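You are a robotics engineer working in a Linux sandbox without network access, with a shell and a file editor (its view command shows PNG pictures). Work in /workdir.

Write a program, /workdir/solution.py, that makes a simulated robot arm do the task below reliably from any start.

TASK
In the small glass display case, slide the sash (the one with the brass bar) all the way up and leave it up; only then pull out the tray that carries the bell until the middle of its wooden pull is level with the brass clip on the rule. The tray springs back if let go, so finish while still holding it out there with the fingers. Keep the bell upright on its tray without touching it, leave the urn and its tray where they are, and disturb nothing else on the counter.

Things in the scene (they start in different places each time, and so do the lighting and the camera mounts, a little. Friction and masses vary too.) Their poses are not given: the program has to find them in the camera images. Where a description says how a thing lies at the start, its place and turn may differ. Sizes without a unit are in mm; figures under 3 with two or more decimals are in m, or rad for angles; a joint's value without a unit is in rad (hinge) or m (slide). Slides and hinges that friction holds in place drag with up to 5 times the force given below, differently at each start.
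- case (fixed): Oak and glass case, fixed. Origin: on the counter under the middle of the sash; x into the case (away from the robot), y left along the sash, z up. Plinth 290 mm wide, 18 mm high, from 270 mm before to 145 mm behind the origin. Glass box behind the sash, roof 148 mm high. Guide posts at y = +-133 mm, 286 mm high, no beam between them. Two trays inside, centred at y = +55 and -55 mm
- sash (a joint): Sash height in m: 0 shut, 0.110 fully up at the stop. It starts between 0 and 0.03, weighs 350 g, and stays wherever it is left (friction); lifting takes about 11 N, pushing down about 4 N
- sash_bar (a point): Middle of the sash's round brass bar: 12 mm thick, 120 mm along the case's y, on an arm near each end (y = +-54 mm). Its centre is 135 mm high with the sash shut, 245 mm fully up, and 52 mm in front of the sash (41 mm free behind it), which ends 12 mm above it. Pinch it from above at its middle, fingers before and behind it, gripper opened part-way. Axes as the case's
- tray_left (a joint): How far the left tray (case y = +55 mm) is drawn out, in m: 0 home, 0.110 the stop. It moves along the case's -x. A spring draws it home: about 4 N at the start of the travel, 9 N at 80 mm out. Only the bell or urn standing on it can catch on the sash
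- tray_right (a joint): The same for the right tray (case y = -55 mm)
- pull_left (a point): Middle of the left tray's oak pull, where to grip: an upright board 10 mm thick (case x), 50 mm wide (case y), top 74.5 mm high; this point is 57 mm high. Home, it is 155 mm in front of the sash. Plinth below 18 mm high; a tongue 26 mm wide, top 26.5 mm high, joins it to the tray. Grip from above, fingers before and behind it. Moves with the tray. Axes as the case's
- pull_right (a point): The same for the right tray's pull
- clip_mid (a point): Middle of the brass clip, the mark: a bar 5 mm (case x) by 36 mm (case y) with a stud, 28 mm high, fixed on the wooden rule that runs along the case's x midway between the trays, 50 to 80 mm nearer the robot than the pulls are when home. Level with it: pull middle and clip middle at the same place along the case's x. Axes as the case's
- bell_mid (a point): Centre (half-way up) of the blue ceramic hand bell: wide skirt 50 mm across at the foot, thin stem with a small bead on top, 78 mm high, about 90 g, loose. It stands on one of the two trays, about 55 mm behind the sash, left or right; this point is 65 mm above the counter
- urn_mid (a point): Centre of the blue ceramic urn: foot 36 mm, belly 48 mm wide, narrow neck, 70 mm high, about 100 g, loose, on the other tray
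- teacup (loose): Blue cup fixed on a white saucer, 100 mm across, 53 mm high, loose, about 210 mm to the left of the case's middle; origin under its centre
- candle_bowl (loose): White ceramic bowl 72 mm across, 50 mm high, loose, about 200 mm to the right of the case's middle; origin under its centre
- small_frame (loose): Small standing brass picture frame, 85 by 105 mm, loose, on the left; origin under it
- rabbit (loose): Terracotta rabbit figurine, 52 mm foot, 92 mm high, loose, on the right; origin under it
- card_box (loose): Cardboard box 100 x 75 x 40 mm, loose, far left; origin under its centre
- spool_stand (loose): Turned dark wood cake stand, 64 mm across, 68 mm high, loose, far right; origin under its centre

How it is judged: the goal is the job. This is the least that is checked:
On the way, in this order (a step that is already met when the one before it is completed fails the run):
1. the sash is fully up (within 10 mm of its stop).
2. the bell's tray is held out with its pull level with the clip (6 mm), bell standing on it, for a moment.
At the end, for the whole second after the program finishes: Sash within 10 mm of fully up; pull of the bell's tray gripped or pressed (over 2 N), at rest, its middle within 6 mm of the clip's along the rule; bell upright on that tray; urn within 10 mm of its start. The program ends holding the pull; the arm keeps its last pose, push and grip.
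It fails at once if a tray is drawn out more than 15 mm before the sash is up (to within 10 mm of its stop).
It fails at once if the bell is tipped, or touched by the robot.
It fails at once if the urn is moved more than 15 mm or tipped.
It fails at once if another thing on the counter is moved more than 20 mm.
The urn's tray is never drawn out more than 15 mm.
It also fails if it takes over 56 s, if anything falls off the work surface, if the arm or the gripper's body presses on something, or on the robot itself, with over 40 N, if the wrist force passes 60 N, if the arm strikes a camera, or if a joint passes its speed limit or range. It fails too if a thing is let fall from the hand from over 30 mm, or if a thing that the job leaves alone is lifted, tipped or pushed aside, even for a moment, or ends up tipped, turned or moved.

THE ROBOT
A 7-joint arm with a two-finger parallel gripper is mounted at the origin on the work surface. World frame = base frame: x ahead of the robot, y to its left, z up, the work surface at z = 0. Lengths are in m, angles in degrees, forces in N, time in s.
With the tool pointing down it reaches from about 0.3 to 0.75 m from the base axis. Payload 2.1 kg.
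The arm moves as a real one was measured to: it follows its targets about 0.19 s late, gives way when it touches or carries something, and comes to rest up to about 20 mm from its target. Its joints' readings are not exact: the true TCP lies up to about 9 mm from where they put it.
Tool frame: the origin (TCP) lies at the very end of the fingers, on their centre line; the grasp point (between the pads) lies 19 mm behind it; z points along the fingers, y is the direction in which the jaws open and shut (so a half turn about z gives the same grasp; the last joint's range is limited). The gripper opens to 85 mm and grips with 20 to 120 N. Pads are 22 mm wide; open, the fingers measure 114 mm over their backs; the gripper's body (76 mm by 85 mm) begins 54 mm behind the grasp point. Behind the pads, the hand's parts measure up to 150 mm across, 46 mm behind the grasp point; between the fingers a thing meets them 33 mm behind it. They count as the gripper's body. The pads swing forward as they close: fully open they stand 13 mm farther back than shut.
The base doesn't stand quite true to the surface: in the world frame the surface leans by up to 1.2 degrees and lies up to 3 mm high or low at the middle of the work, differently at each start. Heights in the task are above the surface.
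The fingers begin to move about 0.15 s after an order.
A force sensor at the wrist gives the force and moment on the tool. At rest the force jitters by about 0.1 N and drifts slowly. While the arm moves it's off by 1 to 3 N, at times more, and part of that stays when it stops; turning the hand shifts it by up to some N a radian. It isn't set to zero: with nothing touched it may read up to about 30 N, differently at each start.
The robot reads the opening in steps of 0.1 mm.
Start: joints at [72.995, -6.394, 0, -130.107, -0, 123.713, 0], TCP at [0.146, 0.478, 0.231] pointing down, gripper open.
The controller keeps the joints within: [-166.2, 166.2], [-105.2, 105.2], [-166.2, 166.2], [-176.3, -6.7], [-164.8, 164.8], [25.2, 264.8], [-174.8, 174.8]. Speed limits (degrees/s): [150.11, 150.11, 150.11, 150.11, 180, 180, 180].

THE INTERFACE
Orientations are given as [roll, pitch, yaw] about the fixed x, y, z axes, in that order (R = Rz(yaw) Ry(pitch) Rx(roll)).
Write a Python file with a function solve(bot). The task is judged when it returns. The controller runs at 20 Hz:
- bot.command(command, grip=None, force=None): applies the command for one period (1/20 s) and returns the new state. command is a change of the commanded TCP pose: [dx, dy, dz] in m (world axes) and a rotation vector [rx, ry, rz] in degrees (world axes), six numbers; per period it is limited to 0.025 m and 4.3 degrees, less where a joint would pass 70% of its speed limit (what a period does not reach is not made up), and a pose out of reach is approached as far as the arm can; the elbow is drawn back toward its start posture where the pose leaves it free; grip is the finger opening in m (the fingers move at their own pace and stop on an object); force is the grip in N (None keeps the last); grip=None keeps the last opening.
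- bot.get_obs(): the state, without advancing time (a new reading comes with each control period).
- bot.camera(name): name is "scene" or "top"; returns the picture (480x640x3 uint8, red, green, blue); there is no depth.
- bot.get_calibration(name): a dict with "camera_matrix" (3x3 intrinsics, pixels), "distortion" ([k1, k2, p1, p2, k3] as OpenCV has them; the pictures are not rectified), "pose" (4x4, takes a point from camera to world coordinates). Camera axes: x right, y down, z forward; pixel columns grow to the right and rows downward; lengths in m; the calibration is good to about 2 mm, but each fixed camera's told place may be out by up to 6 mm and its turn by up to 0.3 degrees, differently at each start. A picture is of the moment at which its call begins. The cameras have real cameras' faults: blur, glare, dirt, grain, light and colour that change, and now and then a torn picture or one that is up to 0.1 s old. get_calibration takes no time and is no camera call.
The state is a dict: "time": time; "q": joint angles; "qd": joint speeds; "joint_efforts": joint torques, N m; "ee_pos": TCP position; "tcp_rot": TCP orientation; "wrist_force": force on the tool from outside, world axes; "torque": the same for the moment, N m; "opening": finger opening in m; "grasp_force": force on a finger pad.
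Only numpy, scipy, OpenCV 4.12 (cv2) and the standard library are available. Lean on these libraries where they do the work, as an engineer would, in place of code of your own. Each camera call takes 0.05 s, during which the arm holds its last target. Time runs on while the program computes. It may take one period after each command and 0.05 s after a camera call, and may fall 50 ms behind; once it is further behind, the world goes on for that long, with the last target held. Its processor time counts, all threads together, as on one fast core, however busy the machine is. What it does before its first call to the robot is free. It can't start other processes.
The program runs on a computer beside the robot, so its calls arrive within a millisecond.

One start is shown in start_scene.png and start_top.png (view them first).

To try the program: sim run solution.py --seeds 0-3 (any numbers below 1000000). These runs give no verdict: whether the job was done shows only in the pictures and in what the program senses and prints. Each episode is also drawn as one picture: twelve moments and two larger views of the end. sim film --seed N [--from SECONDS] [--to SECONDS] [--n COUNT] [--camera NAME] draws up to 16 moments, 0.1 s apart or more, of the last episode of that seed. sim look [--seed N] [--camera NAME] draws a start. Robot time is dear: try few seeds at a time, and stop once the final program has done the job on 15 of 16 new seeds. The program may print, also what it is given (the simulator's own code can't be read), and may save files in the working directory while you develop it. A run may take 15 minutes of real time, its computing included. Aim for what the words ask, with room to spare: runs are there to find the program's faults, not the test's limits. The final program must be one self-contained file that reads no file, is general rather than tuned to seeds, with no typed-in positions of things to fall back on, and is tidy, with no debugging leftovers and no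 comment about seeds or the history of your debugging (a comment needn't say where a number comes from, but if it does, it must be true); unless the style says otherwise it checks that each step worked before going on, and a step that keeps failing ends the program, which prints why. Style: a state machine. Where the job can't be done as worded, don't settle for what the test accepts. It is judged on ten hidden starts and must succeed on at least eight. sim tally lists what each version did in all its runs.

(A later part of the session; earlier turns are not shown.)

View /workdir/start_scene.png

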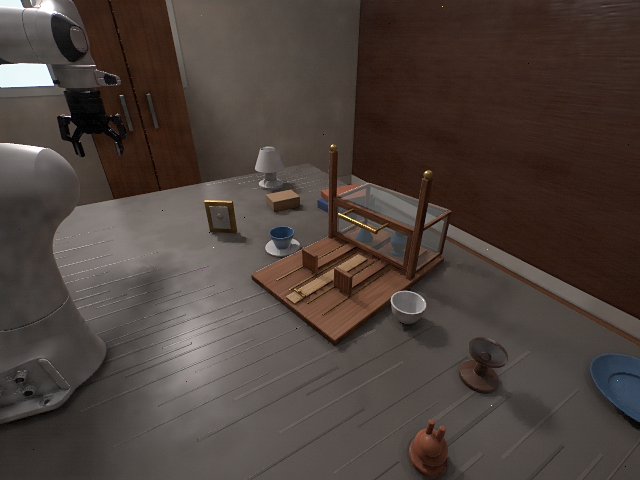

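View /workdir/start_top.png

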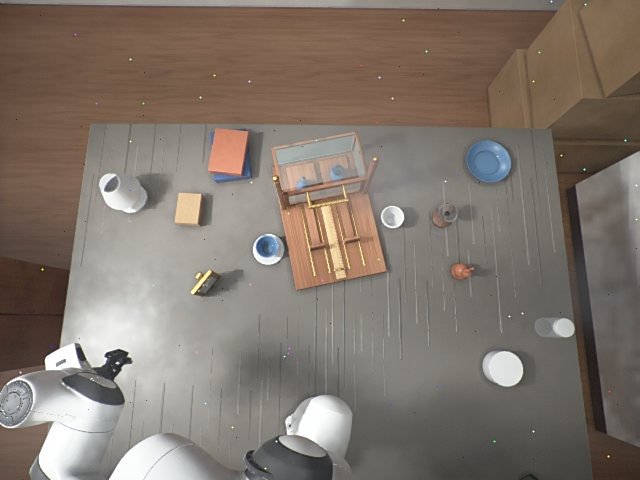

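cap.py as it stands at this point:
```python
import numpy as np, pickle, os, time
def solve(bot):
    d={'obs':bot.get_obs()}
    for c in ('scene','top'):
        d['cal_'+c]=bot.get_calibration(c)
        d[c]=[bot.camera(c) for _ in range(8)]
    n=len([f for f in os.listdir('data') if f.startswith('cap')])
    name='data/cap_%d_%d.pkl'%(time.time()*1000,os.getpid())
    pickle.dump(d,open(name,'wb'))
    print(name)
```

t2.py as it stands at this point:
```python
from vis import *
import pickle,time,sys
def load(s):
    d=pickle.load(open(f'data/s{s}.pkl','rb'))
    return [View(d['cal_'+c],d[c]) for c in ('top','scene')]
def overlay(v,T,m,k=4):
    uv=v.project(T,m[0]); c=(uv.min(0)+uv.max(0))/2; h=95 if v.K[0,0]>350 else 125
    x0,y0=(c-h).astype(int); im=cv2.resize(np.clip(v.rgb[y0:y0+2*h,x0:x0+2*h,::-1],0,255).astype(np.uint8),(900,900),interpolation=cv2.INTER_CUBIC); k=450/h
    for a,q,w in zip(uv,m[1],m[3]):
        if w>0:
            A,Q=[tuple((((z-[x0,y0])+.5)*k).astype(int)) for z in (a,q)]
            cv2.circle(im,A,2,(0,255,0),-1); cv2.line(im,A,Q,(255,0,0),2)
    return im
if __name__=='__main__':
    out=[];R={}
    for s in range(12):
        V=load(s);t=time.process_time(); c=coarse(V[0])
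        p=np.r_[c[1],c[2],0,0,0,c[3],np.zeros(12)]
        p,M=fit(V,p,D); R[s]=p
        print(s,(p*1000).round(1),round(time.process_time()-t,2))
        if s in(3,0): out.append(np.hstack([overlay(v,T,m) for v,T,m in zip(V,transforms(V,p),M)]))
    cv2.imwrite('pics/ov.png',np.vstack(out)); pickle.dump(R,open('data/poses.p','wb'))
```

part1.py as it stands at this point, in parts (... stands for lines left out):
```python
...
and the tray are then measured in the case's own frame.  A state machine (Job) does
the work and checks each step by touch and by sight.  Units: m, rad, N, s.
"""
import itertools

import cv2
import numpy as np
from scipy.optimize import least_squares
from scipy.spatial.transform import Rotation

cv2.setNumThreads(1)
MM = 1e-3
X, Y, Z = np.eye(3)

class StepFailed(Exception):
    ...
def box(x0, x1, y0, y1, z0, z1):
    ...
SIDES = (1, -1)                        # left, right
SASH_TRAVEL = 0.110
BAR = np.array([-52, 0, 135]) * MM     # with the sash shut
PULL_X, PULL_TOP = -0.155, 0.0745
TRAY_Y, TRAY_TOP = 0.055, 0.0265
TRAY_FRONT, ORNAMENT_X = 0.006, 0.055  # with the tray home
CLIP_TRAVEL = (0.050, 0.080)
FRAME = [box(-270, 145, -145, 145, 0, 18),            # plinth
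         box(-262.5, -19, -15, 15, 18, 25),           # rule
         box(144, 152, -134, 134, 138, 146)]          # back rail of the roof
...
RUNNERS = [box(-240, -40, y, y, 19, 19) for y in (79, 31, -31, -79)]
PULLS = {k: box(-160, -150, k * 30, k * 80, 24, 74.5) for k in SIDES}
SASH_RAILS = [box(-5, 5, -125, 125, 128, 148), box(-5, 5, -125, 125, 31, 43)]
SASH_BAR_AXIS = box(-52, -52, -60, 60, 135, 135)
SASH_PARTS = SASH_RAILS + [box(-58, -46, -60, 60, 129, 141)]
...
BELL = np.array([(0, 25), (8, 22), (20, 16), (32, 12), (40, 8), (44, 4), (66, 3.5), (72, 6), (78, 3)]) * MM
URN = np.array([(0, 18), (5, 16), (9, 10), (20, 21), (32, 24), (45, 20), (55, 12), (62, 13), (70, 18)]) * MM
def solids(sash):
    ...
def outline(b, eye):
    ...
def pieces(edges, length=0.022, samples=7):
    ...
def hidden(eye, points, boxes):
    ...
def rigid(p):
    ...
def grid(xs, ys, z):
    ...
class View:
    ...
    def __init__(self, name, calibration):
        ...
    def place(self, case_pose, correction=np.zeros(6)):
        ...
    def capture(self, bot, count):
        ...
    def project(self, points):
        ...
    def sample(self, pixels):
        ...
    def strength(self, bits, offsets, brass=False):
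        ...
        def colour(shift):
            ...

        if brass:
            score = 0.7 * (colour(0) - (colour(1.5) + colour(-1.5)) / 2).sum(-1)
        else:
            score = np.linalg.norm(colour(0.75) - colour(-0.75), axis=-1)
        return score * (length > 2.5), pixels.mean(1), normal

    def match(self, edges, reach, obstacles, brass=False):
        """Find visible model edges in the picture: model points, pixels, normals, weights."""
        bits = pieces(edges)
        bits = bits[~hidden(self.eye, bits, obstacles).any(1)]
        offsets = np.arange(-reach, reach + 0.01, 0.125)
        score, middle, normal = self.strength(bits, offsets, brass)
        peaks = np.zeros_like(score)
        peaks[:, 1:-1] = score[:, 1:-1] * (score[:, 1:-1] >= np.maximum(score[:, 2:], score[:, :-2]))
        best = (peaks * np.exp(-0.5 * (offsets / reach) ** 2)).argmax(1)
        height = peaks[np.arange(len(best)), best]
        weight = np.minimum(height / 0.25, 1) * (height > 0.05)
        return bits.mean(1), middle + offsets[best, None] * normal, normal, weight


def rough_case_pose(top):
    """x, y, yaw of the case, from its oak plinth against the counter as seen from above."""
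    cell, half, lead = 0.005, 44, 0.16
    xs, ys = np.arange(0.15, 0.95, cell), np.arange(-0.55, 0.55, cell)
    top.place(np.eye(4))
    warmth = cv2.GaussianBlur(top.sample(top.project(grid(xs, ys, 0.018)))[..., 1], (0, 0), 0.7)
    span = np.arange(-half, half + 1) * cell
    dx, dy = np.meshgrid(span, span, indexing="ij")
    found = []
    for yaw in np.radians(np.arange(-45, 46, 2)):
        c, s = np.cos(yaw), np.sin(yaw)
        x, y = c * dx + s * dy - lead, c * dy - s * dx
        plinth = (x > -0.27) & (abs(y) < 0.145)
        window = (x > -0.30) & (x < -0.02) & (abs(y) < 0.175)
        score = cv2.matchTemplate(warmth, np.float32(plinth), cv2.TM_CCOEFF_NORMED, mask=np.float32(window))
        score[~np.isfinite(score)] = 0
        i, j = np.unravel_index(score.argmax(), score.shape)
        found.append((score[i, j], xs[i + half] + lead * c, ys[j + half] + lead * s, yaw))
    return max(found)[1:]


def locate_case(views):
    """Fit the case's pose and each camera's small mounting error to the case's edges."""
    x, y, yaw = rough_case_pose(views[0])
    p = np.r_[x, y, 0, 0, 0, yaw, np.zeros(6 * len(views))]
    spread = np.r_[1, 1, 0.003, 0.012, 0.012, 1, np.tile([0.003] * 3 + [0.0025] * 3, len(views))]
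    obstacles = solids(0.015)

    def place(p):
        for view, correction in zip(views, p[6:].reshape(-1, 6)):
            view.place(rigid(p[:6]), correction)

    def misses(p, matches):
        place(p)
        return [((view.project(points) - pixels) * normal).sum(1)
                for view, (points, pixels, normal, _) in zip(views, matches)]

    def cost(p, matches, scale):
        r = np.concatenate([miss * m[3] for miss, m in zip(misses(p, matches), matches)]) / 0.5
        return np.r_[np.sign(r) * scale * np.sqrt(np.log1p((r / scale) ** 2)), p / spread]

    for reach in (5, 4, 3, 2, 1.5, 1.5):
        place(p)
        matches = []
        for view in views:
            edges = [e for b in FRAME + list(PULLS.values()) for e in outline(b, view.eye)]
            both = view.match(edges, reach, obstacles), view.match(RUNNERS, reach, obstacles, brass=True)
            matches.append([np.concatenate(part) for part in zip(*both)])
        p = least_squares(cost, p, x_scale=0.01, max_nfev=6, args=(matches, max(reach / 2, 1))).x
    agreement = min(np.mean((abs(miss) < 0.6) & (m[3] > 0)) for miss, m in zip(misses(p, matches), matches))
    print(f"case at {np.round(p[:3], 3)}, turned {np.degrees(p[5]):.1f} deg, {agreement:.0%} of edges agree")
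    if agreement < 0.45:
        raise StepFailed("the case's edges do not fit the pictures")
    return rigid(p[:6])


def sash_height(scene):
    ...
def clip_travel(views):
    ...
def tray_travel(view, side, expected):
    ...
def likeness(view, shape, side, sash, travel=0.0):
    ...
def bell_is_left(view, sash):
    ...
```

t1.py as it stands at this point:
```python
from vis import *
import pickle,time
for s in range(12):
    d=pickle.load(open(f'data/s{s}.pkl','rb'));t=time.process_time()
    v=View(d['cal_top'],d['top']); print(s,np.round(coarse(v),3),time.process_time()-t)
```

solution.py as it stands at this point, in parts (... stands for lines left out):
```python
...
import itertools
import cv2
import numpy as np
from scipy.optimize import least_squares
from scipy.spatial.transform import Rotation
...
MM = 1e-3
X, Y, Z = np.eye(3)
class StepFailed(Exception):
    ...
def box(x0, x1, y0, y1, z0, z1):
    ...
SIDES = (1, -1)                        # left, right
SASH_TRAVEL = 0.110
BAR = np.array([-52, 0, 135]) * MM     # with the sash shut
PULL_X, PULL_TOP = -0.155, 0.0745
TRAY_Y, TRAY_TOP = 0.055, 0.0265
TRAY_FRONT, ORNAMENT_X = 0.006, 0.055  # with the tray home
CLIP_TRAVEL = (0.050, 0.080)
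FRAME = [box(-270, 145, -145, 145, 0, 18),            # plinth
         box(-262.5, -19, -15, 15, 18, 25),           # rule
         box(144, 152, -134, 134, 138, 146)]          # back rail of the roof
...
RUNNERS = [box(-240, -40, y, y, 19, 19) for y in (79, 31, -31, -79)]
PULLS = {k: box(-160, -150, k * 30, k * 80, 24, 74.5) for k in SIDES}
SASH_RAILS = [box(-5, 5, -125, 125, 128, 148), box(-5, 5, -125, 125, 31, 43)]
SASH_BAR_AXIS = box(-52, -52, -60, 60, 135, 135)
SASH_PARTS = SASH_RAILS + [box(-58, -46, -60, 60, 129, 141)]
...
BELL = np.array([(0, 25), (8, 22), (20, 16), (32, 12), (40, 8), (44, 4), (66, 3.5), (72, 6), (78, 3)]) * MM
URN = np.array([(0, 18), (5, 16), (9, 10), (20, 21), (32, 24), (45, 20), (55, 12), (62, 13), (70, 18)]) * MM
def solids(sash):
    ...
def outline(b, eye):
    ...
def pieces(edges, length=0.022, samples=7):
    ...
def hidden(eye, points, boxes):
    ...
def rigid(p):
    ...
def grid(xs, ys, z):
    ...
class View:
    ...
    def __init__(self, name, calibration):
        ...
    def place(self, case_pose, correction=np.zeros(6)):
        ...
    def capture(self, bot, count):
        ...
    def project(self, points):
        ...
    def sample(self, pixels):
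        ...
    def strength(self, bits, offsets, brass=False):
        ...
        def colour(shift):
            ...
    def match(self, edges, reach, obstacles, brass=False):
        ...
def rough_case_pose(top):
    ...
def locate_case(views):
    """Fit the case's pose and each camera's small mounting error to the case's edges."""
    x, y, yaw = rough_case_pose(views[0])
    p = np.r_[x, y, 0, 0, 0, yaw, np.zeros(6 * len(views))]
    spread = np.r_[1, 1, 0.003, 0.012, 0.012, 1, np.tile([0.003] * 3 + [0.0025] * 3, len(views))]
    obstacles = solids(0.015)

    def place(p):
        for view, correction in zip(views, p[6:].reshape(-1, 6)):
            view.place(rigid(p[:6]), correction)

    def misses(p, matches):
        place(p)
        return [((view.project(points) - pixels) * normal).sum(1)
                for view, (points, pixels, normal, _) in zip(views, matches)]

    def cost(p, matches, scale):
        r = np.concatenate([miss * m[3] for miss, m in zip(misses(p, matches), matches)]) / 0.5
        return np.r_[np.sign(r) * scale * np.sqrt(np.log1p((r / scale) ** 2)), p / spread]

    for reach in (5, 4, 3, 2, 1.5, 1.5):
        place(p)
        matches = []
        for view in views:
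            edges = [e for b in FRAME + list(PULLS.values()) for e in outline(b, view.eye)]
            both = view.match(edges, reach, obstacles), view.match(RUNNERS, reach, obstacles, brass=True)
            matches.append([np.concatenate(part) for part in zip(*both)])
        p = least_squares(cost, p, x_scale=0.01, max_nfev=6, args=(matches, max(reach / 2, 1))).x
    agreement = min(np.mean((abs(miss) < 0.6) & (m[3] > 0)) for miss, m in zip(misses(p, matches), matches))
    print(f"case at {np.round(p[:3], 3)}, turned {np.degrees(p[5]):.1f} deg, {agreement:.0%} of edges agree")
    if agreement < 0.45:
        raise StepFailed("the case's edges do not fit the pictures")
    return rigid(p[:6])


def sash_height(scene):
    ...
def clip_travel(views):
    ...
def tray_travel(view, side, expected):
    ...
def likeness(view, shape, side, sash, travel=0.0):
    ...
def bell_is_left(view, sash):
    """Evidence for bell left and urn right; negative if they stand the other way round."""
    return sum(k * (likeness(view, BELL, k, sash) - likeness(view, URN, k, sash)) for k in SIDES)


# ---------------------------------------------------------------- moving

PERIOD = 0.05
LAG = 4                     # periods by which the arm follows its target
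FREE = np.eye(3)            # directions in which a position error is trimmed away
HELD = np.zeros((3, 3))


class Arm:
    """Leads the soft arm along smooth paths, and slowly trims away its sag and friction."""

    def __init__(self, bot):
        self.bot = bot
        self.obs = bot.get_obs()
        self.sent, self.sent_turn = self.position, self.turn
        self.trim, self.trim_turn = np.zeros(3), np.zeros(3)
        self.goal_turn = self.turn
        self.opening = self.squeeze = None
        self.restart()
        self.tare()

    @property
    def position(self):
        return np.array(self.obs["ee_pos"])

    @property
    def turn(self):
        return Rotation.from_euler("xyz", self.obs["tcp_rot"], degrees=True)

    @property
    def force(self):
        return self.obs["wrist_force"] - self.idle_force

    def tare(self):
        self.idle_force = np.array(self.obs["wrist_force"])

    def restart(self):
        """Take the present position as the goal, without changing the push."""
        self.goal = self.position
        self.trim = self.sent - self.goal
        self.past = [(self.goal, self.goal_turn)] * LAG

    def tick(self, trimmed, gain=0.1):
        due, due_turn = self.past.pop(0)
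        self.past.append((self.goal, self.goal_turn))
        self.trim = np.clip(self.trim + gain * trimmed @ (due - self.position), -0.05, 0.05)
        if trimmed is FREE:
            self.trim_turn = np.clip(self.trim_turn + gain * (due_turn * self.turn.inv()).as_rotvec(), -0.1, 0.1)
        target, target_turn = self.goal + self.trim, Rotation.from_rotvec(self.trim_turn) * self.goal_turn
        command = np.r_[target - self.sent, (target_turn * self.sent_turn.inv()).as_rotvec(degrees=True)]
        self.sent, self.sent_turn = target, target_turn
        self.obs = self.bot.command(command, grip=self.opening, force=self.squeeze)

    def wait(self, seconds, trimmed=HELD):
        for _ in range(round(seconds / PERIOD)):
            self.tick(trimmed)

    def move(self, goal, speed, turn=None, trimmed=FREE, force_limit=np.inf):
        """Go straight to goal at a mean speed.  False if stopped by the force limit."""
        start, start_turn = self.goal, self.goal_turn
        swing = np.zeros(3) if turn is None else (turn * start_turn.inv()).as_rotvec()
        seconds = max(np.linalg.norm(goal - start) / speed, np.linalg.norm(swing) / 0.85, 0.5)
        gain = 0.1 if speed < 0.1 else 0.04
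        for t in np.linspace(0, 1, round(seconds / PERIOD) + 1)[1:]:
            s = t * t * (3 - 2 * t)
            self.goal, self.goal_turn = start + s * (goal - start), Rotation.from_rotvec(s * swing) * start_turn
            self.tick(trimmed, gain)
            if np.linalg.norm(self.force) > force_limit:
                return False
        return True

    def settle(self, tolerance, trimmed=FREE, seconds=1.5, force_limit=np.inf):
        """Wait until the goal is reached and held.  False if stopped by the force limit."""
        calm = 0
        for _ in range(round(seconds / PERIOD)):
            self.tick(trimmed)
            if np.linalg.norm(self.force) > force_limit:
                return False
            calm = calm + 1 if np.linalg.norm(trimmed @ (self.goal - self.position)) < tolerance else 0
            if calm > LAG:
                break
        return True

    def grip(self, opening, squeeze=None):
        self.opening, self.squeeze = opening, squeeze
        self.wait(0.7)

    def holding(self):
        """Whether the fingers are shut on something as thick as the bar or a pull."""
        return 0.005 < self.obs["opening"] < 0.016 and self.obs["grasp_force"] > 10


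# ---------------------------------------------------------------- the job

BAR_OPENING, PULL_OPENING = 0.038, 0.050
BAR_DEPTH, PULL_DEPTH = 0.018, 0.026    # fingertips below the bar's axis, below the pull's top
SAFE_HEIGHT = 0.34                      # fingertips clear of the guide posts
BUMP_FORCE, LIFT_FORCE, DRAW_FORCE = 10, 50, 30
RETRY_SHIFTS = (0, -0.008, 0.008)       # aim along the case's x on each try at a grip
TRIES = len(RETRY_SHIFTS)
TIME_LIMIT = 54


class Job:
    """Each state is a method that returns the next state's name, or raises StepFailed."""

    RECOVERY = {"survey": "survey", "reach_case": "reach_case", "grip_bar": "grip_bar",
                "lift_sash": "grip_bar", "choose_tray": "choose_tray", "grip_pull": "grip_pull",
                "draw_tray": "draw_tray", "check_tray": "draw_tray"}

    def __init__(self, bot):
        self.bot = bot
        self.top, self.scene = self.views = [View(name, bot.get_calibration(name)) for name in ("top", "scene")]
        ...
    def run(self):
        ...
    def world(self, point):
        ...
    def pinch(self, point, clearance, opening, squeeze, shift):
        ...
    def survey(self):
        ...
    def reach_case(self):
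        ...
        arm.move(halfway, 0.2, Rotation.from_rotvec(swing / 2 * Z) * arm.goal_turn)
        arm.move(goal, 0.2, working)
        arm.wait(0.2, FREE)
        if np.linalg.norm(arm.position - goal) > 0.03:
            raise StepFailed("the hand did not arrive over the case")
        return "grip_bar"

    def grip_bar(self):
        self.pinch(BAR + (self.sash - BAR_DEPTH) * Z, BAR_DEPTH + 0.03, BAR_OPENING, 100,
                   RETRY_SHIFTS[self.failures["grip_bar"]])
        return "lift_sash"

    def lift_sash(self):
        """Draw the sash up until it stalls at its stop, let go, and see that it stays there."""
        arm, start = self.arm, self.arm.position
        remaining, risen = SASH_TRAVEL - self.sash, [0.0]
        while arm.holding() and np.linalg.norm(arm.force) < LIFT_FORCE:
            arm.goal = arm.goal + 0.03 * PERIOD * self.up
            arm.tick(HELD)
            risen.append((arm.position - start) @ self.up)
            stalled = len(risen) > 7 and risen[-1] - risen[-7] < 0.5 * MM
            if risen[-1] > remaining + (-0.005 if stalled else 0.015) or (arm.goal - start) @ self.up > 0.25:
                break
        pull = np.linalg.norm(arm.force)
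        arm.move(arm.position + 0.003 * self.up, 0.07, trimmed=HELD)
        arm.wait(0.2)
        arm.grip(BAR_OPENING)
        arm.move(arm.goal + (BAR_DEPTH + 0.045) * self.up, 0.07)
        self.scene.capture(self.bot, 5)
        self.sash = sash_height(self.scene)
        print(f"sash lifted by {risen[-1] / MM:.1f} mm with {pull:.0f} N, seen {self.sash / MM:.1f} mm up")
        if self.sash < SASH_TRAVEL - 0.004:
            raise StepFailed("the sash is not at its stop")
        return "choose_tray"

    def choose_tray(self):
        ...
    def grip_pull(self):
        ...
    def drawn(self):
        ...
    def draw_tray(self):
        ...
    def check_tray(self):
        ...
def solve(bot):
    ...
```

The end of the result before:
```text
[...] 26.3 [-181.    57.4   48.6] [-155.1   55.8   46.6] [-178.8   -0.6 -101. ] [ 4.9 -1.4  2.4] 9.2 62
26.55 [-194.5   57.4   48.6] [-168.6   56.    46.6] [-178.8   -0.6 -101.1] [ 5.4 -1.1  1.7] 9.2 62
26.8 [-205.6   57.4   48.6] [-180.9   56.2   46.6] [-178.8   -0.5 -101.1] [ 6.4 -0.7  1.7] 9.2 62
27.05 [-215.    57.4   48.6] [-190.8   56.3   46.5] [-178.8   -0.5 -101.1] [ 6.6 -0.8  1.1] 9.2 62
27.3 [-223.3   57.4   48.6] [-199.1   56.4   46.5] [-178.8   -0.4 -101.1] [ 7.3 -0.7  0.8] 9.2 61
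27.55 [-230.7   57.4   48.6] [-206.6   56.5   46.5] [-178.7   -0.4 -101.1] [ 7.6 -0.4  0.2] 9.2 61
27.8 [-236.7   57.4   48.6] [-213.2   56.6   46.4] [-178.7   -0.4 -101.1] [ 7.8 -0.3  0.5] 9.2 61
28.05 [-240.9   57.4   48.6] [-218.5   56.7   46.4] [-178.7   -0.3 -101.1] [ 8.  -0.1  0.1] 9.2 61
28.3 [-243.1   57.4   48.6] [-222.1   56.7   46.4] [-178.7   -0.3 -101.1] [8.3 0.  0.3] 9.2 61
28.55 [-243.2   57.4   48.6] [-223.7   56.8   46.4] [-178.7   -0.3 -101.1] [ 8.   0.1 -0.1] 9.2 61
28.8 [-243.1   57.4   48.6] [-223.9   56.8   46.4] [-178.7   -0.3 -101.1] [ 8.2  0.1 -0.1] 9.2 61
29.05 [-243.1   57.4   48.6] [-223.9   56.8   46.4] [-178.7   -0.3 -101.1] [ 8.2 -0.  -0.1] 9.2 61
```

```bash
cd /workdir; sed -i 's/if self.sash < SASH_TRAVEL - 0.004:/if self.sash < SASH_TRAVEL - 0.005:/; s/if agreement < 0.45:/if agreement < 0.4:/' part1.py part2.py; cat part1.py part2.py > solution.py
cat solution.py dev.py | sed 's/j=Job(r)/j=Job(r); j.offset[:]=[0.017,0.005,-0.006]/' > tryA.py; cat solution.py dev.py | sed 's/j=Job(r)/j=Job(r); j.offset[:]=[-0.009,-0.005,0.008]/' > tryB.py; sim run tryA.py --seeds 9;  sim run tryB.py --seeds 11
```

```text
seed 9: ran (34.43 s, 0.73 s of it while the program computed)
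  peaks (forces smoothed over 0.04 s; joint_speed as a share of its limit): {'wrist_N': 19.88, 'joint_speed': 0.27}
  printed:
    case at [ 0.653 -0.101 -0.002], turned 6.8 deg, 65% of edges agree
    sash 22.0 mm up
    clip [59.8 63. ] mm out, by each camera
    grip_bar failed: the fingers met something on the way down
    sash lifted by 103.6 mm with 16 N, seen 110.0 mm up
    bell on the left: -0.18 from above, -0.63 from the side
    clip 61.4 mm out; tray 62.1 mm by the arm, [61.1 61.9] by each camera; bell likeness 0.92
    done: the sash is up and the bell's tray is held at the clip
    offset [-0.004  0.005 -0.006] force [7.91179924 1.33857004 0.35983321]
    saved data/run_219935_26073.pkl
seed 9 drawn, picture: /workdir/pics/film_19_9.png
1 run
seed 11: ran (39.86 s, 0.76 s of it while the program computed)
  peaks (forces smoothed over 0.04 s; joint_speed as a share of its limit): {'wrist_N': 28.42, 'joint_speed': 0.26}
  printed:
    case at [ 0.661  0.047 -0.004], turned -11.9 deg, 65% of edges agree
    sash 13.5 mm up
    clip [76.8 76. ] mm out, by each camera
    grip_bar failed: the fingers met something on the way down
    grip_bar failed: the fingers met something on the way down
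    sash lifted by 109.1 mm with 27 N, seen 110.0 mm up
    bell on the left: +0.16 from above, +0.32 from the side
    clip 76.4 mm out; tray 77.0 mm by the arm, [74.9 74.6] by each camera; bell likeness 0.97
    done: the sash is up and the bell's tray is held at the clip
    offset [ 0.0081 -0.005   0.008 ] force [ 8.43886686  0.78491781 -4.22410839]
    saved data/run_219974_27712.pkl
seed 11 drawn, picture: /workdir/pics/film_20_11.png
1 run
```

```bash
cd /workdir; python3 - <<'E'
s=open('part2.py').read()
s=s.replace('''    RECOVERY = {"survey": "survey", "reach_case": "reach_case", "grip_bar": "grip_bar",
''','''    RECOVERY = {"survey": "survey", "reach_case": "reach_case", "grip_bar": "find_sash",
''')
s=s.replace('''    def grip_bar(self):
''','''    def find_sash(self):
        """Look again, since a missed grip can push the sash down."""
        self.scene.capture(self.bot, 5)
        self.sash = sash_height(self.scene)
        return "grip_bar"

    def grip_bar(self):
        """Pinch the brass bar at its middle."""
''')
s=s.replace('''            stalled = len(risen) > 7 and risen[-1] - risen[-7] < 0.5 * MM
            if risen[-1] > remaining + (-0.005 if stalled else 0.015) or (arm.goal - start) @ self.up > 0.25:
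                break
''','''            stalled = len(risen) > 7 and risen[-1] - risen[-7] < 0.5 * MM
            at_stop = stalled and risen[-1] > remaining - 0.005
            overrun = risen[-1] > SASH_TRAVEL + 0.01 or (arm.goal - start) @ self.up > 0.25
            if at_stop or overrun:
                break
''')
open('part2.py','w').write(s)
E
cat part1.py part2.py > solution.py
cat solution.py dev.py | sed 's/j=Job(r)/j=Job(r); j.offset[:]=[0.017,0.005,-0.006]/' > tryA.py; sim run tryA.py --seeds 9; sim run solution.py --seeds 100-107
```

```text
seed 9: ran (35.19 s, 0.69 s of it while the program computed)
  peaks (forces smoothed over 0.04 s; joint_speed as a share of its limit): {'wrist_N': 26.32, 'joint_speed': 0.27}
  printed:
    case at [ 0.653 -0.101 -0.002], turned 6.8 deg, 65% of edges agree
    sash 22.0 mm up
    clip [59.8 63. ] mm out, by each camera
    grip_bar failed: the fingers met something on the way down
    sash lifted by 107.7 mm with 24 N, seen 111.5 mm up
    bell on the left: -0.18 from above, -0.61 from the side
    clip 61.4 mm out; tray 62.1 mm by the arm, [60.9 61.6] by each camera; bell likeness 0.92
    done: the sash is up and the bell's tray is held at the clip
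    offset [-0.004  0.005 -0.006] force [7.56051594 1.25249179 0.83263215]
    saved data/run_220022_29315.pkl
seed 9 drawn, picture: /workdir/pics/film_21_9.png
1 run
seed 100: ran (33.66 s, 0.61 s of it while the program computed)
  peaks (forces smoothed over 0.04 s; joint_speed as a share of its limit): {'wrist_N': 26.87, 'joint_speed': 0.27}
  printed:
    case at [ 0.62   0.023 -0.002], turned -11.9 deg, 67% of edges agree
    sash 14.0 mm up
    clip [51.  50.5] mm out, by each camera
    sash lifted by 95.7 mm with 26 N, seen 110.5 mm up
    bell on the left: -0.13 from above, -0.35 from the side
    clip 50.8 mm out; tray 51.7 mm by the arm, [50.8 50.8] by each camera; bell likeness 0.87
    done: the sash is up and the bell's tray is held at the clip
seed 101: ran (33.59 s, 0.59 s of it while the program computed)
  peaks (forces smoothed over 0.04 s; joint_speed as a share of its limit): {'wrist_N': 26.48, 'joint_speed': 0.26}
  printed:
    case at [ 0.662 -0.004 -0.003], turned 2.3 deg, 76% of edges agree
    sash 10.0 mm up
    clip [72. 73.] mm out, by each camera
    sash lifted by 100.6 mm with 25 N, seen 110.5 mm up
    bell on the left: -0.28 from above, -0.53 from the side
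    clip 72.5 mm out; tray 73.2 mm by the arm, [71.8 73. ] by each camera; bell likeness 0.96
    done: the sash is up and the bell's tray is held at the clip
seed 102: ran (34.16 s, 0.61 s of it while the program computed)
  peaks (forces smoothed over 0.04 s; joint_speed as a share of its limit): {'wrist_N': 26.92, 'joint_speed': 0.24}
  printed:
    case at [ 0.641  0.045 -0.001], turned -5.2 deg, 70% of edges agree
    sash 4.5 mm up
    clip [59.  60.3] mm out, by each camera
    sash lifted by 106.0 mm with 25 N, seen 110.5 mm up
    bell on the left: +0.18 from above, +0.38 from the side
    clip 59.6 mm out; tray 60.5 mm by the arm, [57.6 58.6] by each camera; bell likeness 0.84
    done: the sash is up and the bell's tray is held at the clip
seed 103: ran (31.45 s, 0.6 s of it while the program computed)
  peaks (forces smoothed over 0.04 s; joint_speed as a share of its limit): {'wrist_N': 24.22, 'joint_speed': 0.31}
  printed:
    case at [ 0.672 -0.136 -0.006], turned 8.9 deg, 51% of edges agree
    sash -1.5 mm up
    clip [56.  65.8] mm out, by each camera
    sash lifted by 110.8 mm with 23 N, seen 110.0 mm up
    bell on the left: +0.16 from above, +0.66 from the side
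    clip 65.5 mm out; tray 66.1 mm by the arm, [64.3 71.3] by each camera; bell likeness 0.89
    done: the sash is up and the bell's tray is held at the clip
seed 104: ran (34.68 s, 0.62 s of it while the program computed)
  peaks (forces smoothed over 0.04 s; joint_speed as a share of its limit): {'wrist_N': 27.02, 'joint_speed': 0.29}
  printed:
    case at [ 0.646  0.    -0.005], turned -9.6 deg, 76% of edges agree
    sash 7.5 mm up
    clip [68.5 68.5] mm out, by each camera
    sash lifted by 103.0 mm with 26 N, seen 110.5 mm up
    bell on the left: -0.16 from above, -0.49 from the side
    clip 68.5 mm out; tray 69.3 mm by the arm, [67.  67.8] by each camera; bell likeness 0.89
    done: the sash is up and the bell's tray is held at the clip
seed 105: ran (34.19 s, 0.64 s of it while the program computed)
  peaks (forces smoothed over 0.04 s; joint_speed as a share of its limit): {'wrist_N': 26.13, 'joint_speed': 0.26}
  printed:
    case at [ 0.649  0.039 -0.   ], turned -0.1 deg, 71% of edges agree
    sash 13.5 mm up
    clip [68.8 70. ] mm out, by each camera
    sash lifted by 96.2 mm with 25 N, seen 110.0 mm up
    bell on the left: +0.11 from above, +0.51 from the side
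    clip 69.4 mm out; tray 70.2 mm by the arm, [68.1 69.6] by each camera; bell likeness 0.95
    done: the sash is up and the bell's tray is held at the clip
seed 106: ran (32.5 s, 0.6 s of it while the program computed)
  peaks (forces smoothed over 0.04 s; joint_speed as a share of its limit): {'wrist_N': 22.1, 'joint_speed': 0.31}
  printed:
    case at [ 0.706 -0.018 -0.002], turned -1.2 deg, 70% of edges agree
    sash 12.0 mm up
    clip [54. 55.] mm out, by each camera
    sash lifted by 99.2 mm with 21 N, seen 111.5 mm up
    bell on the left: -0.15 from above, -0.56 from the side
    clip 54.5 mm out; tray 55.4 mm by the arm, [54.8 54.8] by each camera; bell likeness 0.89
    done: the sash is up and the bell's tray is held at the clip
seed 107: ran (33.68 s, 0.58 s of it while the program computed)
  peaks (forces smoothed over 0.04 s; joint_speed as a share of its limit): {'wrist_N': 26.52, 'joint_speed': 0.28}
  printed:
    case at [ 0.695 -0.03  -0.005], turned 5.9 deg, 62% of edges agree
    sash 10.0 mm up
    clip [64.5 67. ] mm out, by each camera
    sash lifted by 101.8 mm with 25 N, seen 111.5 mm up
    bell on the left: -0.24 from above, -0.66 from the side
    clip 65.8 mm out; tray 66.5 mm by the arm, [64.8 66.8] by each camera; bell likeness 0.94
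    done: the sash is up and the bell's tray is held at the clip
seed 100 drawn, picture: /workdir/pics/film_29_100.png
seed 101 drawn, picture: /workdir/pics/film_29_101.png
seed 102 drawn, picture: /workdir/pics/film_29_102.png
seed 103 drawn, picture: /workdir/pics/film_29_103.png
seed 104 drawn, picture: /workdir/pics/film_29_104.png
seed 105 drawn, picture: /workdir/pics/film_29_105.png
seed 106 drawn, picture: /workdir/pics/film_29_106.png
seed 107 drawn, picture: /workdir/pics/film_29_107.png
8 run
```

```bash
cd /workdir; sim run cap.py --seeds 103 | grep data; mv data/cap_* data/s103.pkl
cat > t7.py <<'E'
from part1 import *
import pickle,sys
class B:
    def __init__(s,d): s.d={c:list(d[c]) for c in('top','scene')}
    def camera(s,c): return s.d[c].pop(0)
d=pickle.load(open(f'data/s{sys.argv[1]}.pkl','rb')); b=B(d)
V=[View(c,d['cal_'+c]) for c in('top','scene')]
for v in V: v.capture(b,8)
print(rough_case_pose(V[0]));locate_case(V);print(clip_travel(V))
r1=[];r2=[]
for v in V:
    rgb=np.mean(d[v.name],0).astype(np.float32)[...,::-1]
    E=[e for b in FRAME+list(PULLS.values()) for e in outline(b,v.eye)]+RUNNERS
    P=pieces(E,.01)[:,3];uv=v.project(P[~hidden(v.eye,P,solids(0))]);c=(uv.min(0)+uv.max(0))/2;h=95 if v.name=='top' else 135;k=450/h;x0,y0=(c-h).astype(int)
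    im=cv2.resize(rgb[y0:y0+2*h,x0:x0+2*h].astype(np.uint8),(900,900),interpolation=cv2.INTER_CUBIC)
    for a in uv: cv2.circle(im,tuple(((a-[x0,y0]+.5)*k).astype(int)),1,(0,255,0),-1)
    r1.append(im); v.image=np.ascontiguousarray(rgb)
    g=grid(np.arange(900)*.15*MM-.275,(300-np.arange(600))*.15*MM,.028).transpose(1,0,2)
    im=np.clip(v.sample(v.project(g)),0,255).astype(np.uint8)
    for t in range(50,81,10): x=int((120-t)/.15);cv2.line(im,(x,0),(x,60),(0,255,0));cv2.putText(im,str(t),(x,80),0,.6,(0,255,0))
    r2.append(im)
cv2.imwrite('pics/ov.png',np.vstack([np.hstack(r1),np.hstack(r2)]))
E
python3 t7.py 103
```

View /workdir/pics/ov.png

```text
    data/cap_1799220136159_18328.pkl
(np.float64(0.6630301344952224), np.float64(-0.13497048559356276), np.float64(0.15707963267948966))
case at [ 0.672 -0.136 -0.006], turned 9.0 deg, 51% of edges agree
clip [56.  65.8] mm out, by each camera
0.06550000000000003
```

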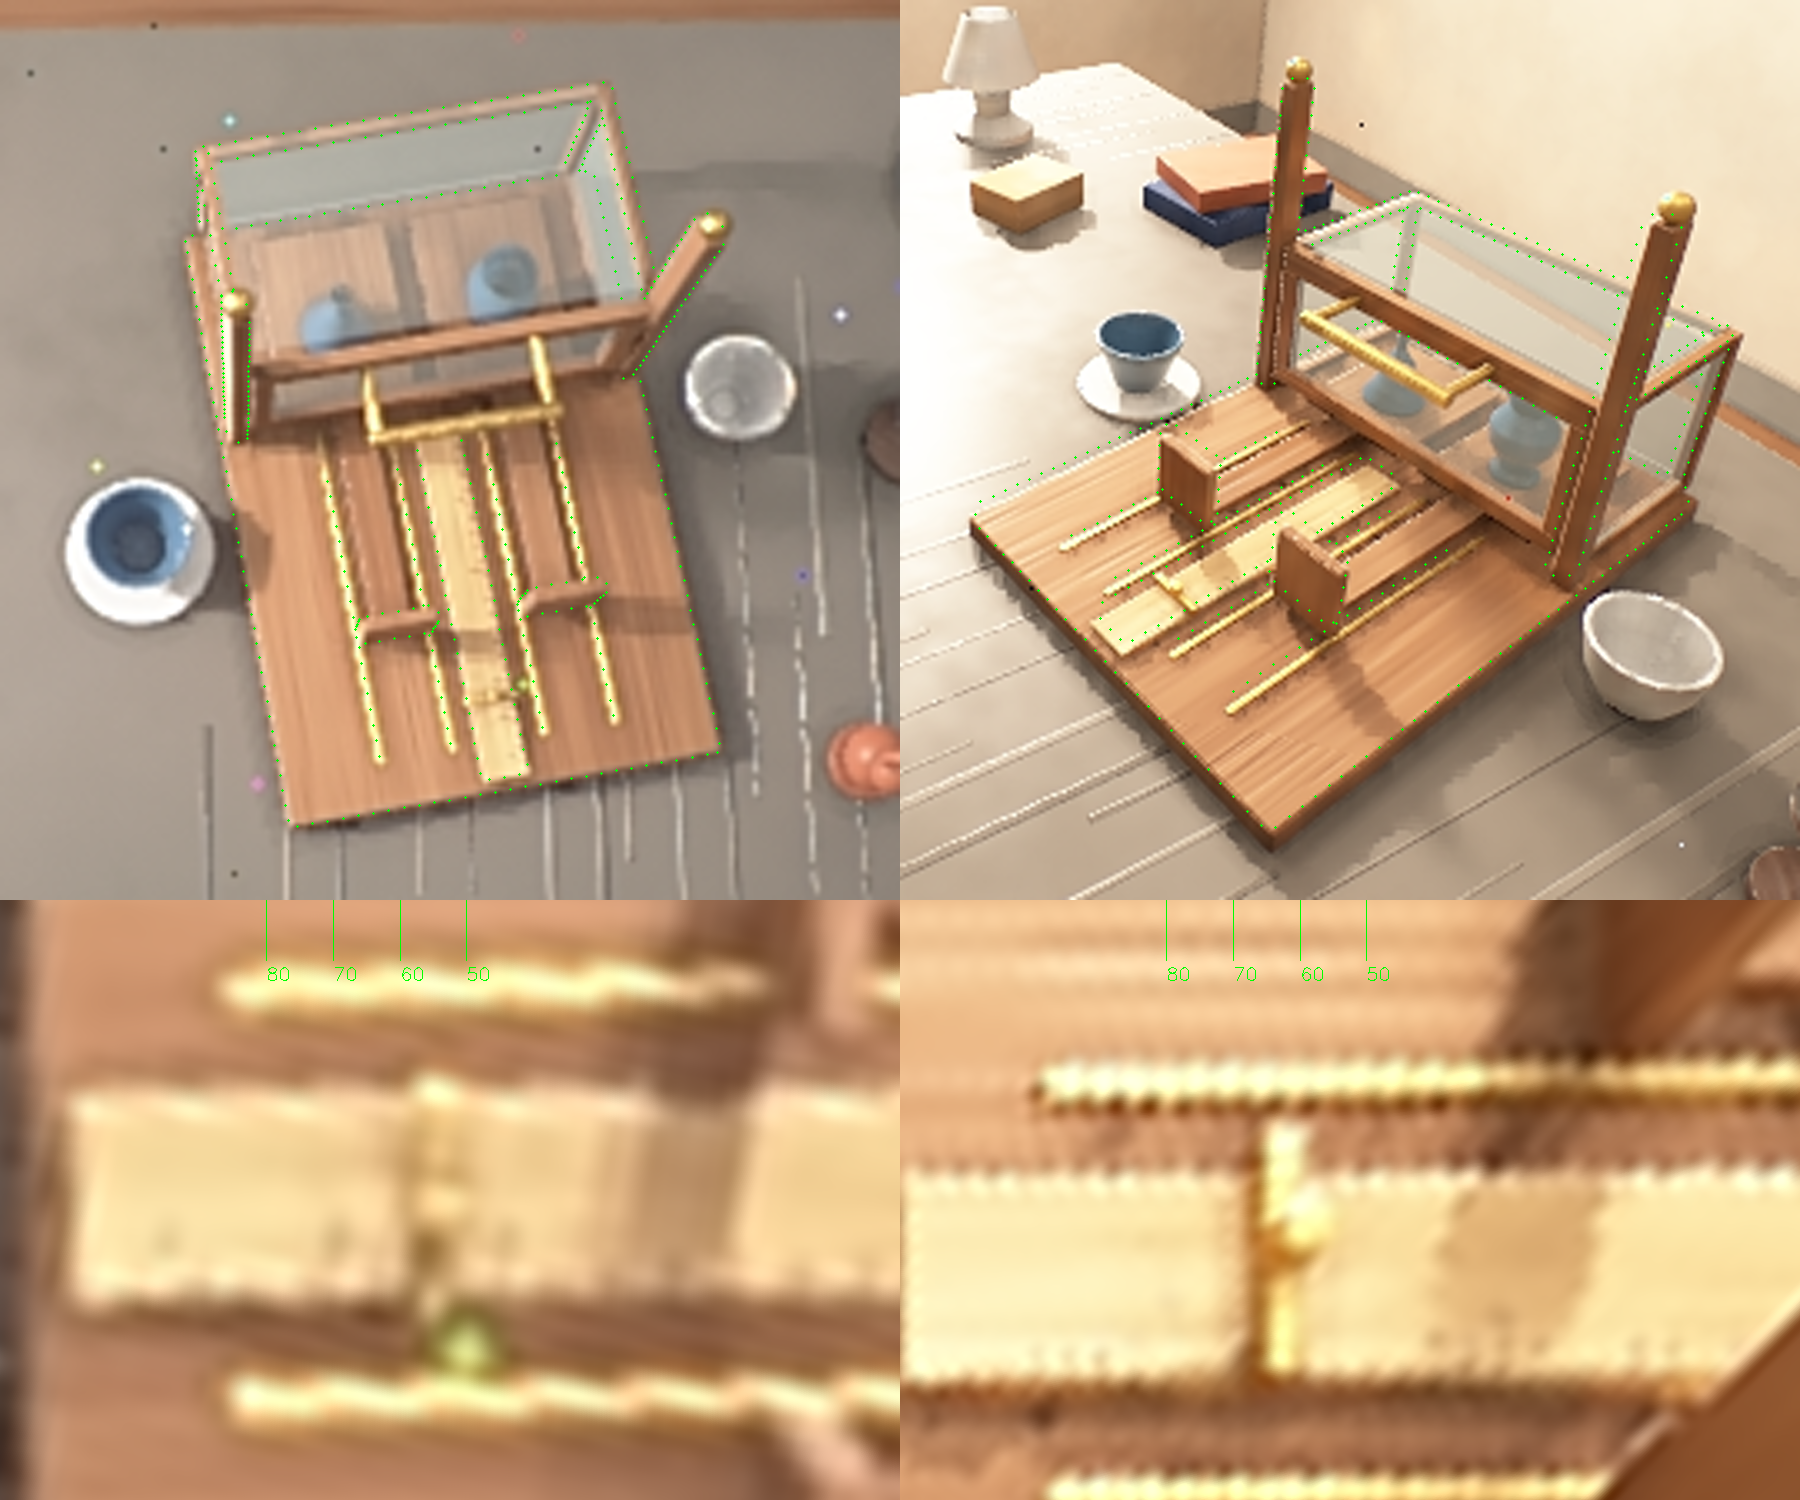

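```bash
cd /workdir; cp part1.py old1.py; python3 - <<'E'
s=open('part1.py').read()
a=s.index('    def match(self'); b=s.index('def rough_case_pose')
s=s[:a]+'''    def edge_scores(self, offsets):
        """The case's fixed, visible edges in pieces: their middles in the case and in the
        picture, their normals, and their strength at each sideways offset."""
        steps = [e for b in FRAME + list(PULLS.values()) for e in outline(b, self.eye)]
        parts = []
        for edges, brass in ((steps, False), (RUNNERS, True)):
            bits = pieces(edges)
            bits = bits[~hidden(self.eye, bits, solids(0.015)).any(1)]
            score, middle, normal = self.strength(bits, offsets, brass)
            parts.append((bits.mean(1), middle, normal, score))
        return [np.concatenate(part) for part in zip(*parts)]

    def best_shift(self, reach):
        """The shift in pixels that lays the whole model best on the picture's edges."""
        step = 0.5
        offsets = np.arange(-1.5 * reach, 1.5 * reach + step, step)
        _, _, normal, score = self.edge_scores(offsets)
        shifts = np.array(list(itertools.product(np.arange(-reach, reach + step, step), repeat=2)))
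        index = np.rint((normal @ shifts.T - offsets[0]) / step).astype(int)
        return shifts[np.take_along_axis(np.tanh(score / 0.5), index, 1).sum(0).argmax()]

    def match(self, reach, search=0):
        """Pair model edges with picture edges within reach pixels, after a search for the
        best overall shift.  Gives model points, pixels, normals and weights."""
        shift = self.best_shift(search) if search else np.zeros(2)
        extent = reach + np.linalg.norm(shift)
        offsets = np.arange(-extent, extent + 0.01, 0.25 if search else 0.125)
        points, middle, normal, score = self.edge_scores(offsets)
        away = (offsets - (normal @ shift)[:, None]) / reach
        peaks = score * (score == maximum_filter1d(score, 3)) * (abs(away) < 0.99)
        best = (peaks * np.exp(-0.5 * away ** 2)).argmax(1)
        height = peaks[np.arange(len(best)), best]
        return points, middle + offsets[best, None] * normal, normal, np.minimum(height / 0.25, 1) * (height > 0.05)


'''+s[b:]
s=s.replace("from scipy.optimize","from scipy.ndimage import maximum_filter1d\nfrom scipy.optimize")
s=s.replace("    obstacles = solids(0.015)\n","")
a=s.index('    for reach in (5, 4'); b=s.index('    return rigid(p[:6])')
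s=s[:a]+'''    for reach, search in ((3, 12), (3, 8), (2.5, 5), (2, 0), (1.5, 0), (1.5, 0)):
        place(p)
        matches = [view.match(reach, search) for view in views]
        p = least_squares(cost, p, x_scale=0.01, max_nfev=10, args=(matches, max(reach / 2, 1))).x
    agreement = min(np.average(abs(miss) < 0.6, weights=m[3] + 0.02) for miss, m in zip(misses(p, matches), matches))
    print(f"case at {np.round(p[:3], 3)}, turned {np.degrees(p[5]):.1f} deg, {agreement:.0%} of edges agree")
    if agreement < 0.62:
        raise StepFailed("the case's edges do not fit the pictures")
'''+s[b:]
open('part1.py','w').write(s)
E
cat > t8.py <<'E'
import pickle,time,sys,importlib,io,contextlib,copy,re,numpy as np
from multiprocessing import Pool
M=importlib.import_module(sys.argv[1])
class B:
    def __init__(s,d): s.d={c:list(d[c]) for c in('top','scene')}
    def camera(s,c): return s.d[c].pop(0)
def one(s):
    d=pickle.load(open(f'data/s{s}.pkl','rb')); rng=np.random.default_rng(s); out=[]
    for k in range(9):
        b=B(d);V=[]
        for c in('top','scene'):
            cal=copy.deepcopy(d['cal_'+c]); u=rng.normal(size=(2,3));u/=np.linalg.norm(u,axis=1)[:,None]
            if k: cal['pose']=cal['pose']@M.rigid(np.r_[u[0]*.006,u[1]*.0052])
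            V.append(M.View(c,cal));V[-1].capture(b,8)
        f=io.StringIO();t=time.process_time()
        with contextlib.redirect_stdout(f):
            try: M.locate_case(V);c=M.clip_travel(V);h=M.sash_height(V[1])
            except M.StepFailed as e: c=h=np.nan
        out.append((int(re.search(r'(\d+)%',f.getvalue())[1]),c*1e3,h*1e3))
        if k==0: first=re.findall(r'clip (\[.*\])',f.getvalue()),round(time.process_time()-t,2)
    o=np.array(out); return f'{s} {first} agree {o[:,0].astype(int)} clip {o[:,1].round(1)} sash {o[:,2].min():.1f}..{o[:,2].max():.1f}'
if __name__=='__main__':
    print('\n'.join(Pool(4).map(one,list(range(12))+[103])))
E
export OMP_NUM_THREADS=1; python3 t8.py old1; echo; python3 t8.py part1
```

```text
0 (['[56.5 56. ]'], 0.58) agree [65 67 67 66 69 66 69 66 67] clip [56.3 56.4 56.3 56.3 56.4 56.1 56.4 56.3 56.3] sash 13.5..13.5
1 (['[76.8 74.3]'], 0.58) agree [76 77 54 76 55 43 77 55 77] clip [75.5 75.5 53.5 75.4 54.3 53.  75.4 54.3 75.4] sash 12.5..19.5
2 (['[61.5 62.5]'], 0.58) agree [75 74 76 77 75 73 75 75 75] clip [62.  62.  62.  62.1 61.9 62.  62.  62.1 62.1] sash 18.5..18.5
3 (['[78.3 79.8]'], 0.58) agree [70 71 68 70 68 70 52 45 68] clip [79.  79.3 79.1 79.1 79.  79.1 79.5 80.1 79.1] sash 12.5..20.0
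4 (['[62.8 62.3]'], 0.56) agree [77 77 75 76 76 77 80 77 79] clip [62.5 62.6 62.4 62.5 62.4 62.4 62.5 62.5 62.5] sash 27.0..27.5
5 (['[80.5 81.8]'], 0.58) agree [80 77 79 75 80 81 78 80 81] clip [81.1 81.1 81.4 81.3 80.6 80.8 81.4 81.  80.8] sash 15.0..15.5
6 (['[48.8 50.5]'], 0.58) agree [58 58 55 57 42 58 58 58 58] clip [49.6 49.8 49.9 49.6 49.3 49.5 49.9 49.6 49.6] sash 6.5..12.5
7 (['[71.8 72.3]'], 0.57) agree [63 58 64 73 69 59 59 60 66] clip [72.  73.1 72.1 71.8 71.8 72.3 72.4 72.3 71.9] sash 24.0..24.0
8 (['[54.3 56.3]'], 0.61) agree [74 72 75 74 74 75 73 76 74] clip [55.3 55.3 55.4 55.5 55.5 55.4 55.4 55.3 55.5] sash 16.0..17.0
9 (['[59.8 63. ]'], 0.62) agree [64 64 62 64 60 40 64 62 63] clip [61.4 61.4 61.3 61.4 60.   nan 61.4 61.4 61.4] sash nan..nan
10 (['[64.5 64.8]'], 0.6) agree [74 74 74 73 71 72 58 68 75] clip [64.6 64.6 64.6 64.6 64.6 64.6 57.  64.6 64.6] sash 23.0..32.0
11 (['[76.8 76. ]'], 0.6) agree [65 66 61 67 67 64 67 64 49] clip [76.4 76.4 76.5 76.5 76.4 76.4 76.4 76.5 77.3] sash 12.0..14.0
103 (['[56.  65.8]'], 0.6) agree [51 42 46 34 38 48 39 34 43] clip [65.5 56.5 57.4  nan  nan  nan  nan  nan 56. ] sash nan..nan

0 (['[56.5 56. ]'], 0.75) agree [79 79 80 79 80 79 81 78 80] clip [56.3 56.4 56.3 56.3 56.4 56.1 56.4 56.3 56.4] sash 13.5..13.5
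1 (['[76.5 74.3]'], 0.76) agree [80 78 81 81 81 82 81 81 81] clip [75.4 75.5 75.4 75.4 75.4 75.5 75.3 75.4 75.4] sash 12.5..13.0
2 (['[61.5 62.5]'], 0.72) agree [84 85 84 83 81 84 84 83 85] clip [62.  62.  62.  62.1 61.9 61.9 62.  62.1 62.1] sash 18.5..18.5
3 (['[78.3 79.8]'], 0.75) agree [77 74 76 77 77 77 77 76 77] clip [79.  79.1 78.9 79.1 78.9 79.1 79.  79.1 79. ] sash 19.5..20.0
4 (['[62.8 62.3]'], 0.72) agree [81 83 82 83 83 82 83 83 82] clip [62.5 62.6 62.4 62.5 62.4 62.4 62.5 62.6 62.5] sash 27.0..27.5
5 (['[80.5 81.8]'], 0.71) agree [86 87 85 85 88 88 85 88 87] clip [81.1 81.  81.3 81.1 80.6 80.6 81.5 81.  81. ] sash 15.0..15.5
6 (['[48.8 50.5]'], 0.73) agree [83 85 84 84 84 84 84 83 85] clip [49.6 49.8 49.9 49.5 49.4 49.5 49.8 49.6 49.6] sash 6.5..7.0
7 (['[71.8 72. ]'], 0.74) agree [71 66 73 78 75 64 64 69 76] clip [71.9 73.  72.1 71.8 71.8 72.4 72.3 71.9 71.9] sash 24.0..24.5
8 (['[54.3 56.3]'], 0.65) agree [80 79 80 81 82 81 81 81 84] clip [55.3 55.3 55.3 55.5 55.5 55.4 55.4 55.3 55.5] sash 16.5..17.0
9 (['[59.8 63. ]'], 0.68) agree [79 77 78 78 78 75 76 79 78] clip [61.4 61.4 61.3 61.4 61.4 61.4 61.4 61.5 61.4] sash 22.0..22.0
10 (['[64.5 64.8]'], 0.65) agree [84 86 85 86 87 85 86 86 86] clip [64.6 64.6 64.6 64.6 64.6 64.8 64.6 64.6 64.6] sash 23.0..23.0
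11 (['[77. 76.]'], 0.7) agree [86 86 85 85 86 86 87 86 85] clip [76.5 76.5 76.5 76.5 76.4 76.4 76.4 76.5 76.5] sash 14.0..14.0
103 (['[56.  58.5]'], 0.79) agree [78 78 78 77 77 79 77 76 78] clip [57.3 57.3 57.1 57.1 57.3 57.3 57.3 57.3 57.1] sash 1.0..1.5
```

```bash
cd /workdir; sed -i 's/if agreement < 0.62:/if agreement < 0.58:/' part1.py; cat part1.py part2.py > solution.py; sim run solution.py --seeds 103,200-207 | grep -v drawn
```

```text
seed 103: ran (34.79 s, 0.74 s of it while the program computed)
  peaks (forces smoothed over 0.04 s; joint_speed as a share of its limit): {'wrist_N': 23.68, 'joint_speed': 0.32}
  printed:
    case at [ 0.668 -0.142 -0.005], turned 9.1 deg, 78% of edges agree
    sash 1.5 mm up
    clip [56.  58.3] mm out, by each camera
    sash lifted by 109.6 mm with 22 N, seen 112.0 mm up
    bell on the left: +0.15 from above, +0.66 from the side
    clip 57.1 mm out; tray 57.9 mm by the arm, [55.9 57.6] by each camera; bell likeness 0.86
    done: the sash is up and the bell's tray is held at the clip
seed 200: ran (34.83 s, 0.73 s of it while the program computed)
  peaks (forces smoothed over 0.04 s; joint_speed as a share of its limit): {'wrist_N': 27.12, 'joint_speed': 0.29}
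  printed:
    case at [0.648 0.029 0.002], turned -8.3 deg, 81% of edges agree
    sash 15.0 mm up
    clip [64.3 64.3] mm out, by each camera
    sash lifted by 97.6 mm with 26 N, seen 111.5 mm up
    bell on the left: -0.14 from above, -0.77 from the side
    clip 64.3 mm out; tray 65.0 mm by the arm, [63.  63.5] by each camera; bell likeness 0.88
    done: the sash is up and the bell's tray is held at the clip
seed 201: ran (33.27 s, 0.72 s of it while the program computed)
  peaks (forces smoothed over 0.04 s; joint_speed as a share of its limit): {'wrist_N': 26.43, 'joint_speed': 0.27}
  printed:
    case at [ 0.66   0.038 -0.004], turned 2.1 deg, 78% of edges agree
    sash 7.5 mm up
    clip [60.3 60.5] mm out, by each camera
    sash lifted by 104.8 mm with 25 N, seen 111.5 mm up
    bell on the left: +0.07 from above, +0.53 from the side
    clip 60.4 mm out; tray 61.2 mm by the arm, [59.6 60.4] by each camera; bell likeness 0.87
    done: the sash is up and the bell's tray is held at the clip
seed 202: ran (33.67 s, 0.72 s of it while the program computed)
  peaks (forces smoothed over 0.04 s; joint_speed as a share of its limit): {'wrist_N': 26.27, 'joint_speed': 0.29}
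  printed:
    case at [ 0.686  0.038 -0.002], turned 4.6 deg, 81% of edges agree
    sash 13.0 mm up
    clip [70.3 72. ] mm out, by each camera
    sash lifted by 97.7 mm with 25 N, seen 111.0 mm up
    bell on the left: -0.16 from above, -0.49 from the side
    clip 71.1 mm out; tray 71.9 mm by the arm, [68.6 71.4] by each camera; bell likeness 0.96
    done: the sash is up and the bell's tray is held at the clip
seed 203: ran (34.85 s, 0.75 s of it while the program computed)
  peaks (forces smoothed over 0.04 s; joint_speed as a share of its limit): {'wrist_N': 26.71, 'joint_speed': 0.28}
  printed:
    case at [ 0.654 -0.118  0.002], turned -6.8 deg, 78% of edges agree
    sash 0.5 mm up
    clip [71.  71.3] mm out, by each camera
    sash lifted by 110.4 mm with 25 N, seen 110.5 mm up
    bell on the left: +0.22 from above, +0.45 from the side
    clip 71.1 mm out; tray 71.9 mm by the arm, [70.1 71.4] by each camera; bell likeness 0.96
    done: the sash is up and the bell's tray is held at the clip
seed 204: ran (34.78 s, 0.72 s of it while the program computed)
  peaks (forces smoothed over 0.04 s; joint_speed as a share of its limit): {'wrist_N': 26.3, 'joint_speed': 0.28}
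  printed:
    case at [ 0.669 -0.076 -0.002], turned -7.2 deg, 74% of edges agree
    sash 4.0 mm up
    clip [80.  81.8] mm out, by each camera
    sash lifted by 106.0 mm with 25 N, seen 110.5 mm up
    bell on the left: +0.10 from above, +0.50 from the side
    clip 80.9 mm out; tray 81.6 mm by the arm, [80.4 80.9] by each camera; bell likeness 0.97
    done: the sash is up and the bell's tray is held at the clip
seed 205: ran (33.86 s, 0.61 s of it while the program computed)
  peaks (forces smoothed over 0.04 s; joint_speed as a share of its limit): {'wrist_N': 26.46, 'joint_speed': 0.28}
  printed:
    case at [ 0.674 -0.069 -0.   ], turned -7.9 deg, 80% of edges agree
    sash 7.0 mm up
    clip [67.8 68.8] mm out, by each camera
    sash lifted by 103.6 mm with 25 N, seen 110.5 mm up
    bell on the left: +0.21 from above, +0.52 from the side
    clip 68.3 mm out; tray 69.0 mm by the arm, [67.5 68.8] by each camera; bell likeness 0.94
    done: the sash is up and the bell's tray is held at the clip
seed 206: ran (32.56 s, 0.66 s of it while the program computed)
  peaks (forces smoothed over 0.04 s; joint_speed as a share of its limit): {'wrist_N': 27.28, 'joint_speed': 0.26}
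  printed:
    case at [ 0.629  0.059 -0.004], turned -4.7 deg, 85% of edges agree
    sash 17.0 mm up
    clip [53.3 53.8] mm out, by each camera
    sash lifted by 94.1 mm with 26 N, seen 111.0 mm up
    bell on the left: +0.21 from above, +0.47 from the side
    clip 53.5 mm out; tray 54.3 mm by the arm, [52.8 53. ] by each camera; bell likeness 0.75
    done: the sash is up and the bell's tray is held at the clip
seed 207: ran (33.51 s, 0.71 s of it while the program computed)
  peaks (forces smoothed over 0.04 s; joint_speed as a share of its limit): {'wrist_N': 27.06, 'joint_speed': 0.26}
  printed:
    case at [ 0.635  0.021 -0.001], turned 1.8 deg, 84% of edges agree
    sash 22.5 mm up
    clip [53.8 56.3] mm out, by each camera
    sash lifted by 89.0 mm with 26 N, seen 111.0 mm up
    bell on the left: +0.17 from above, +0.49 from the side
    clip 55.0 mm out; tray 56.0 mm by the arm, [55.3 55.8] by each camera; bell likeness 0.75
    done: the sash is up and the bell's tray is held at the clip
9 run
```

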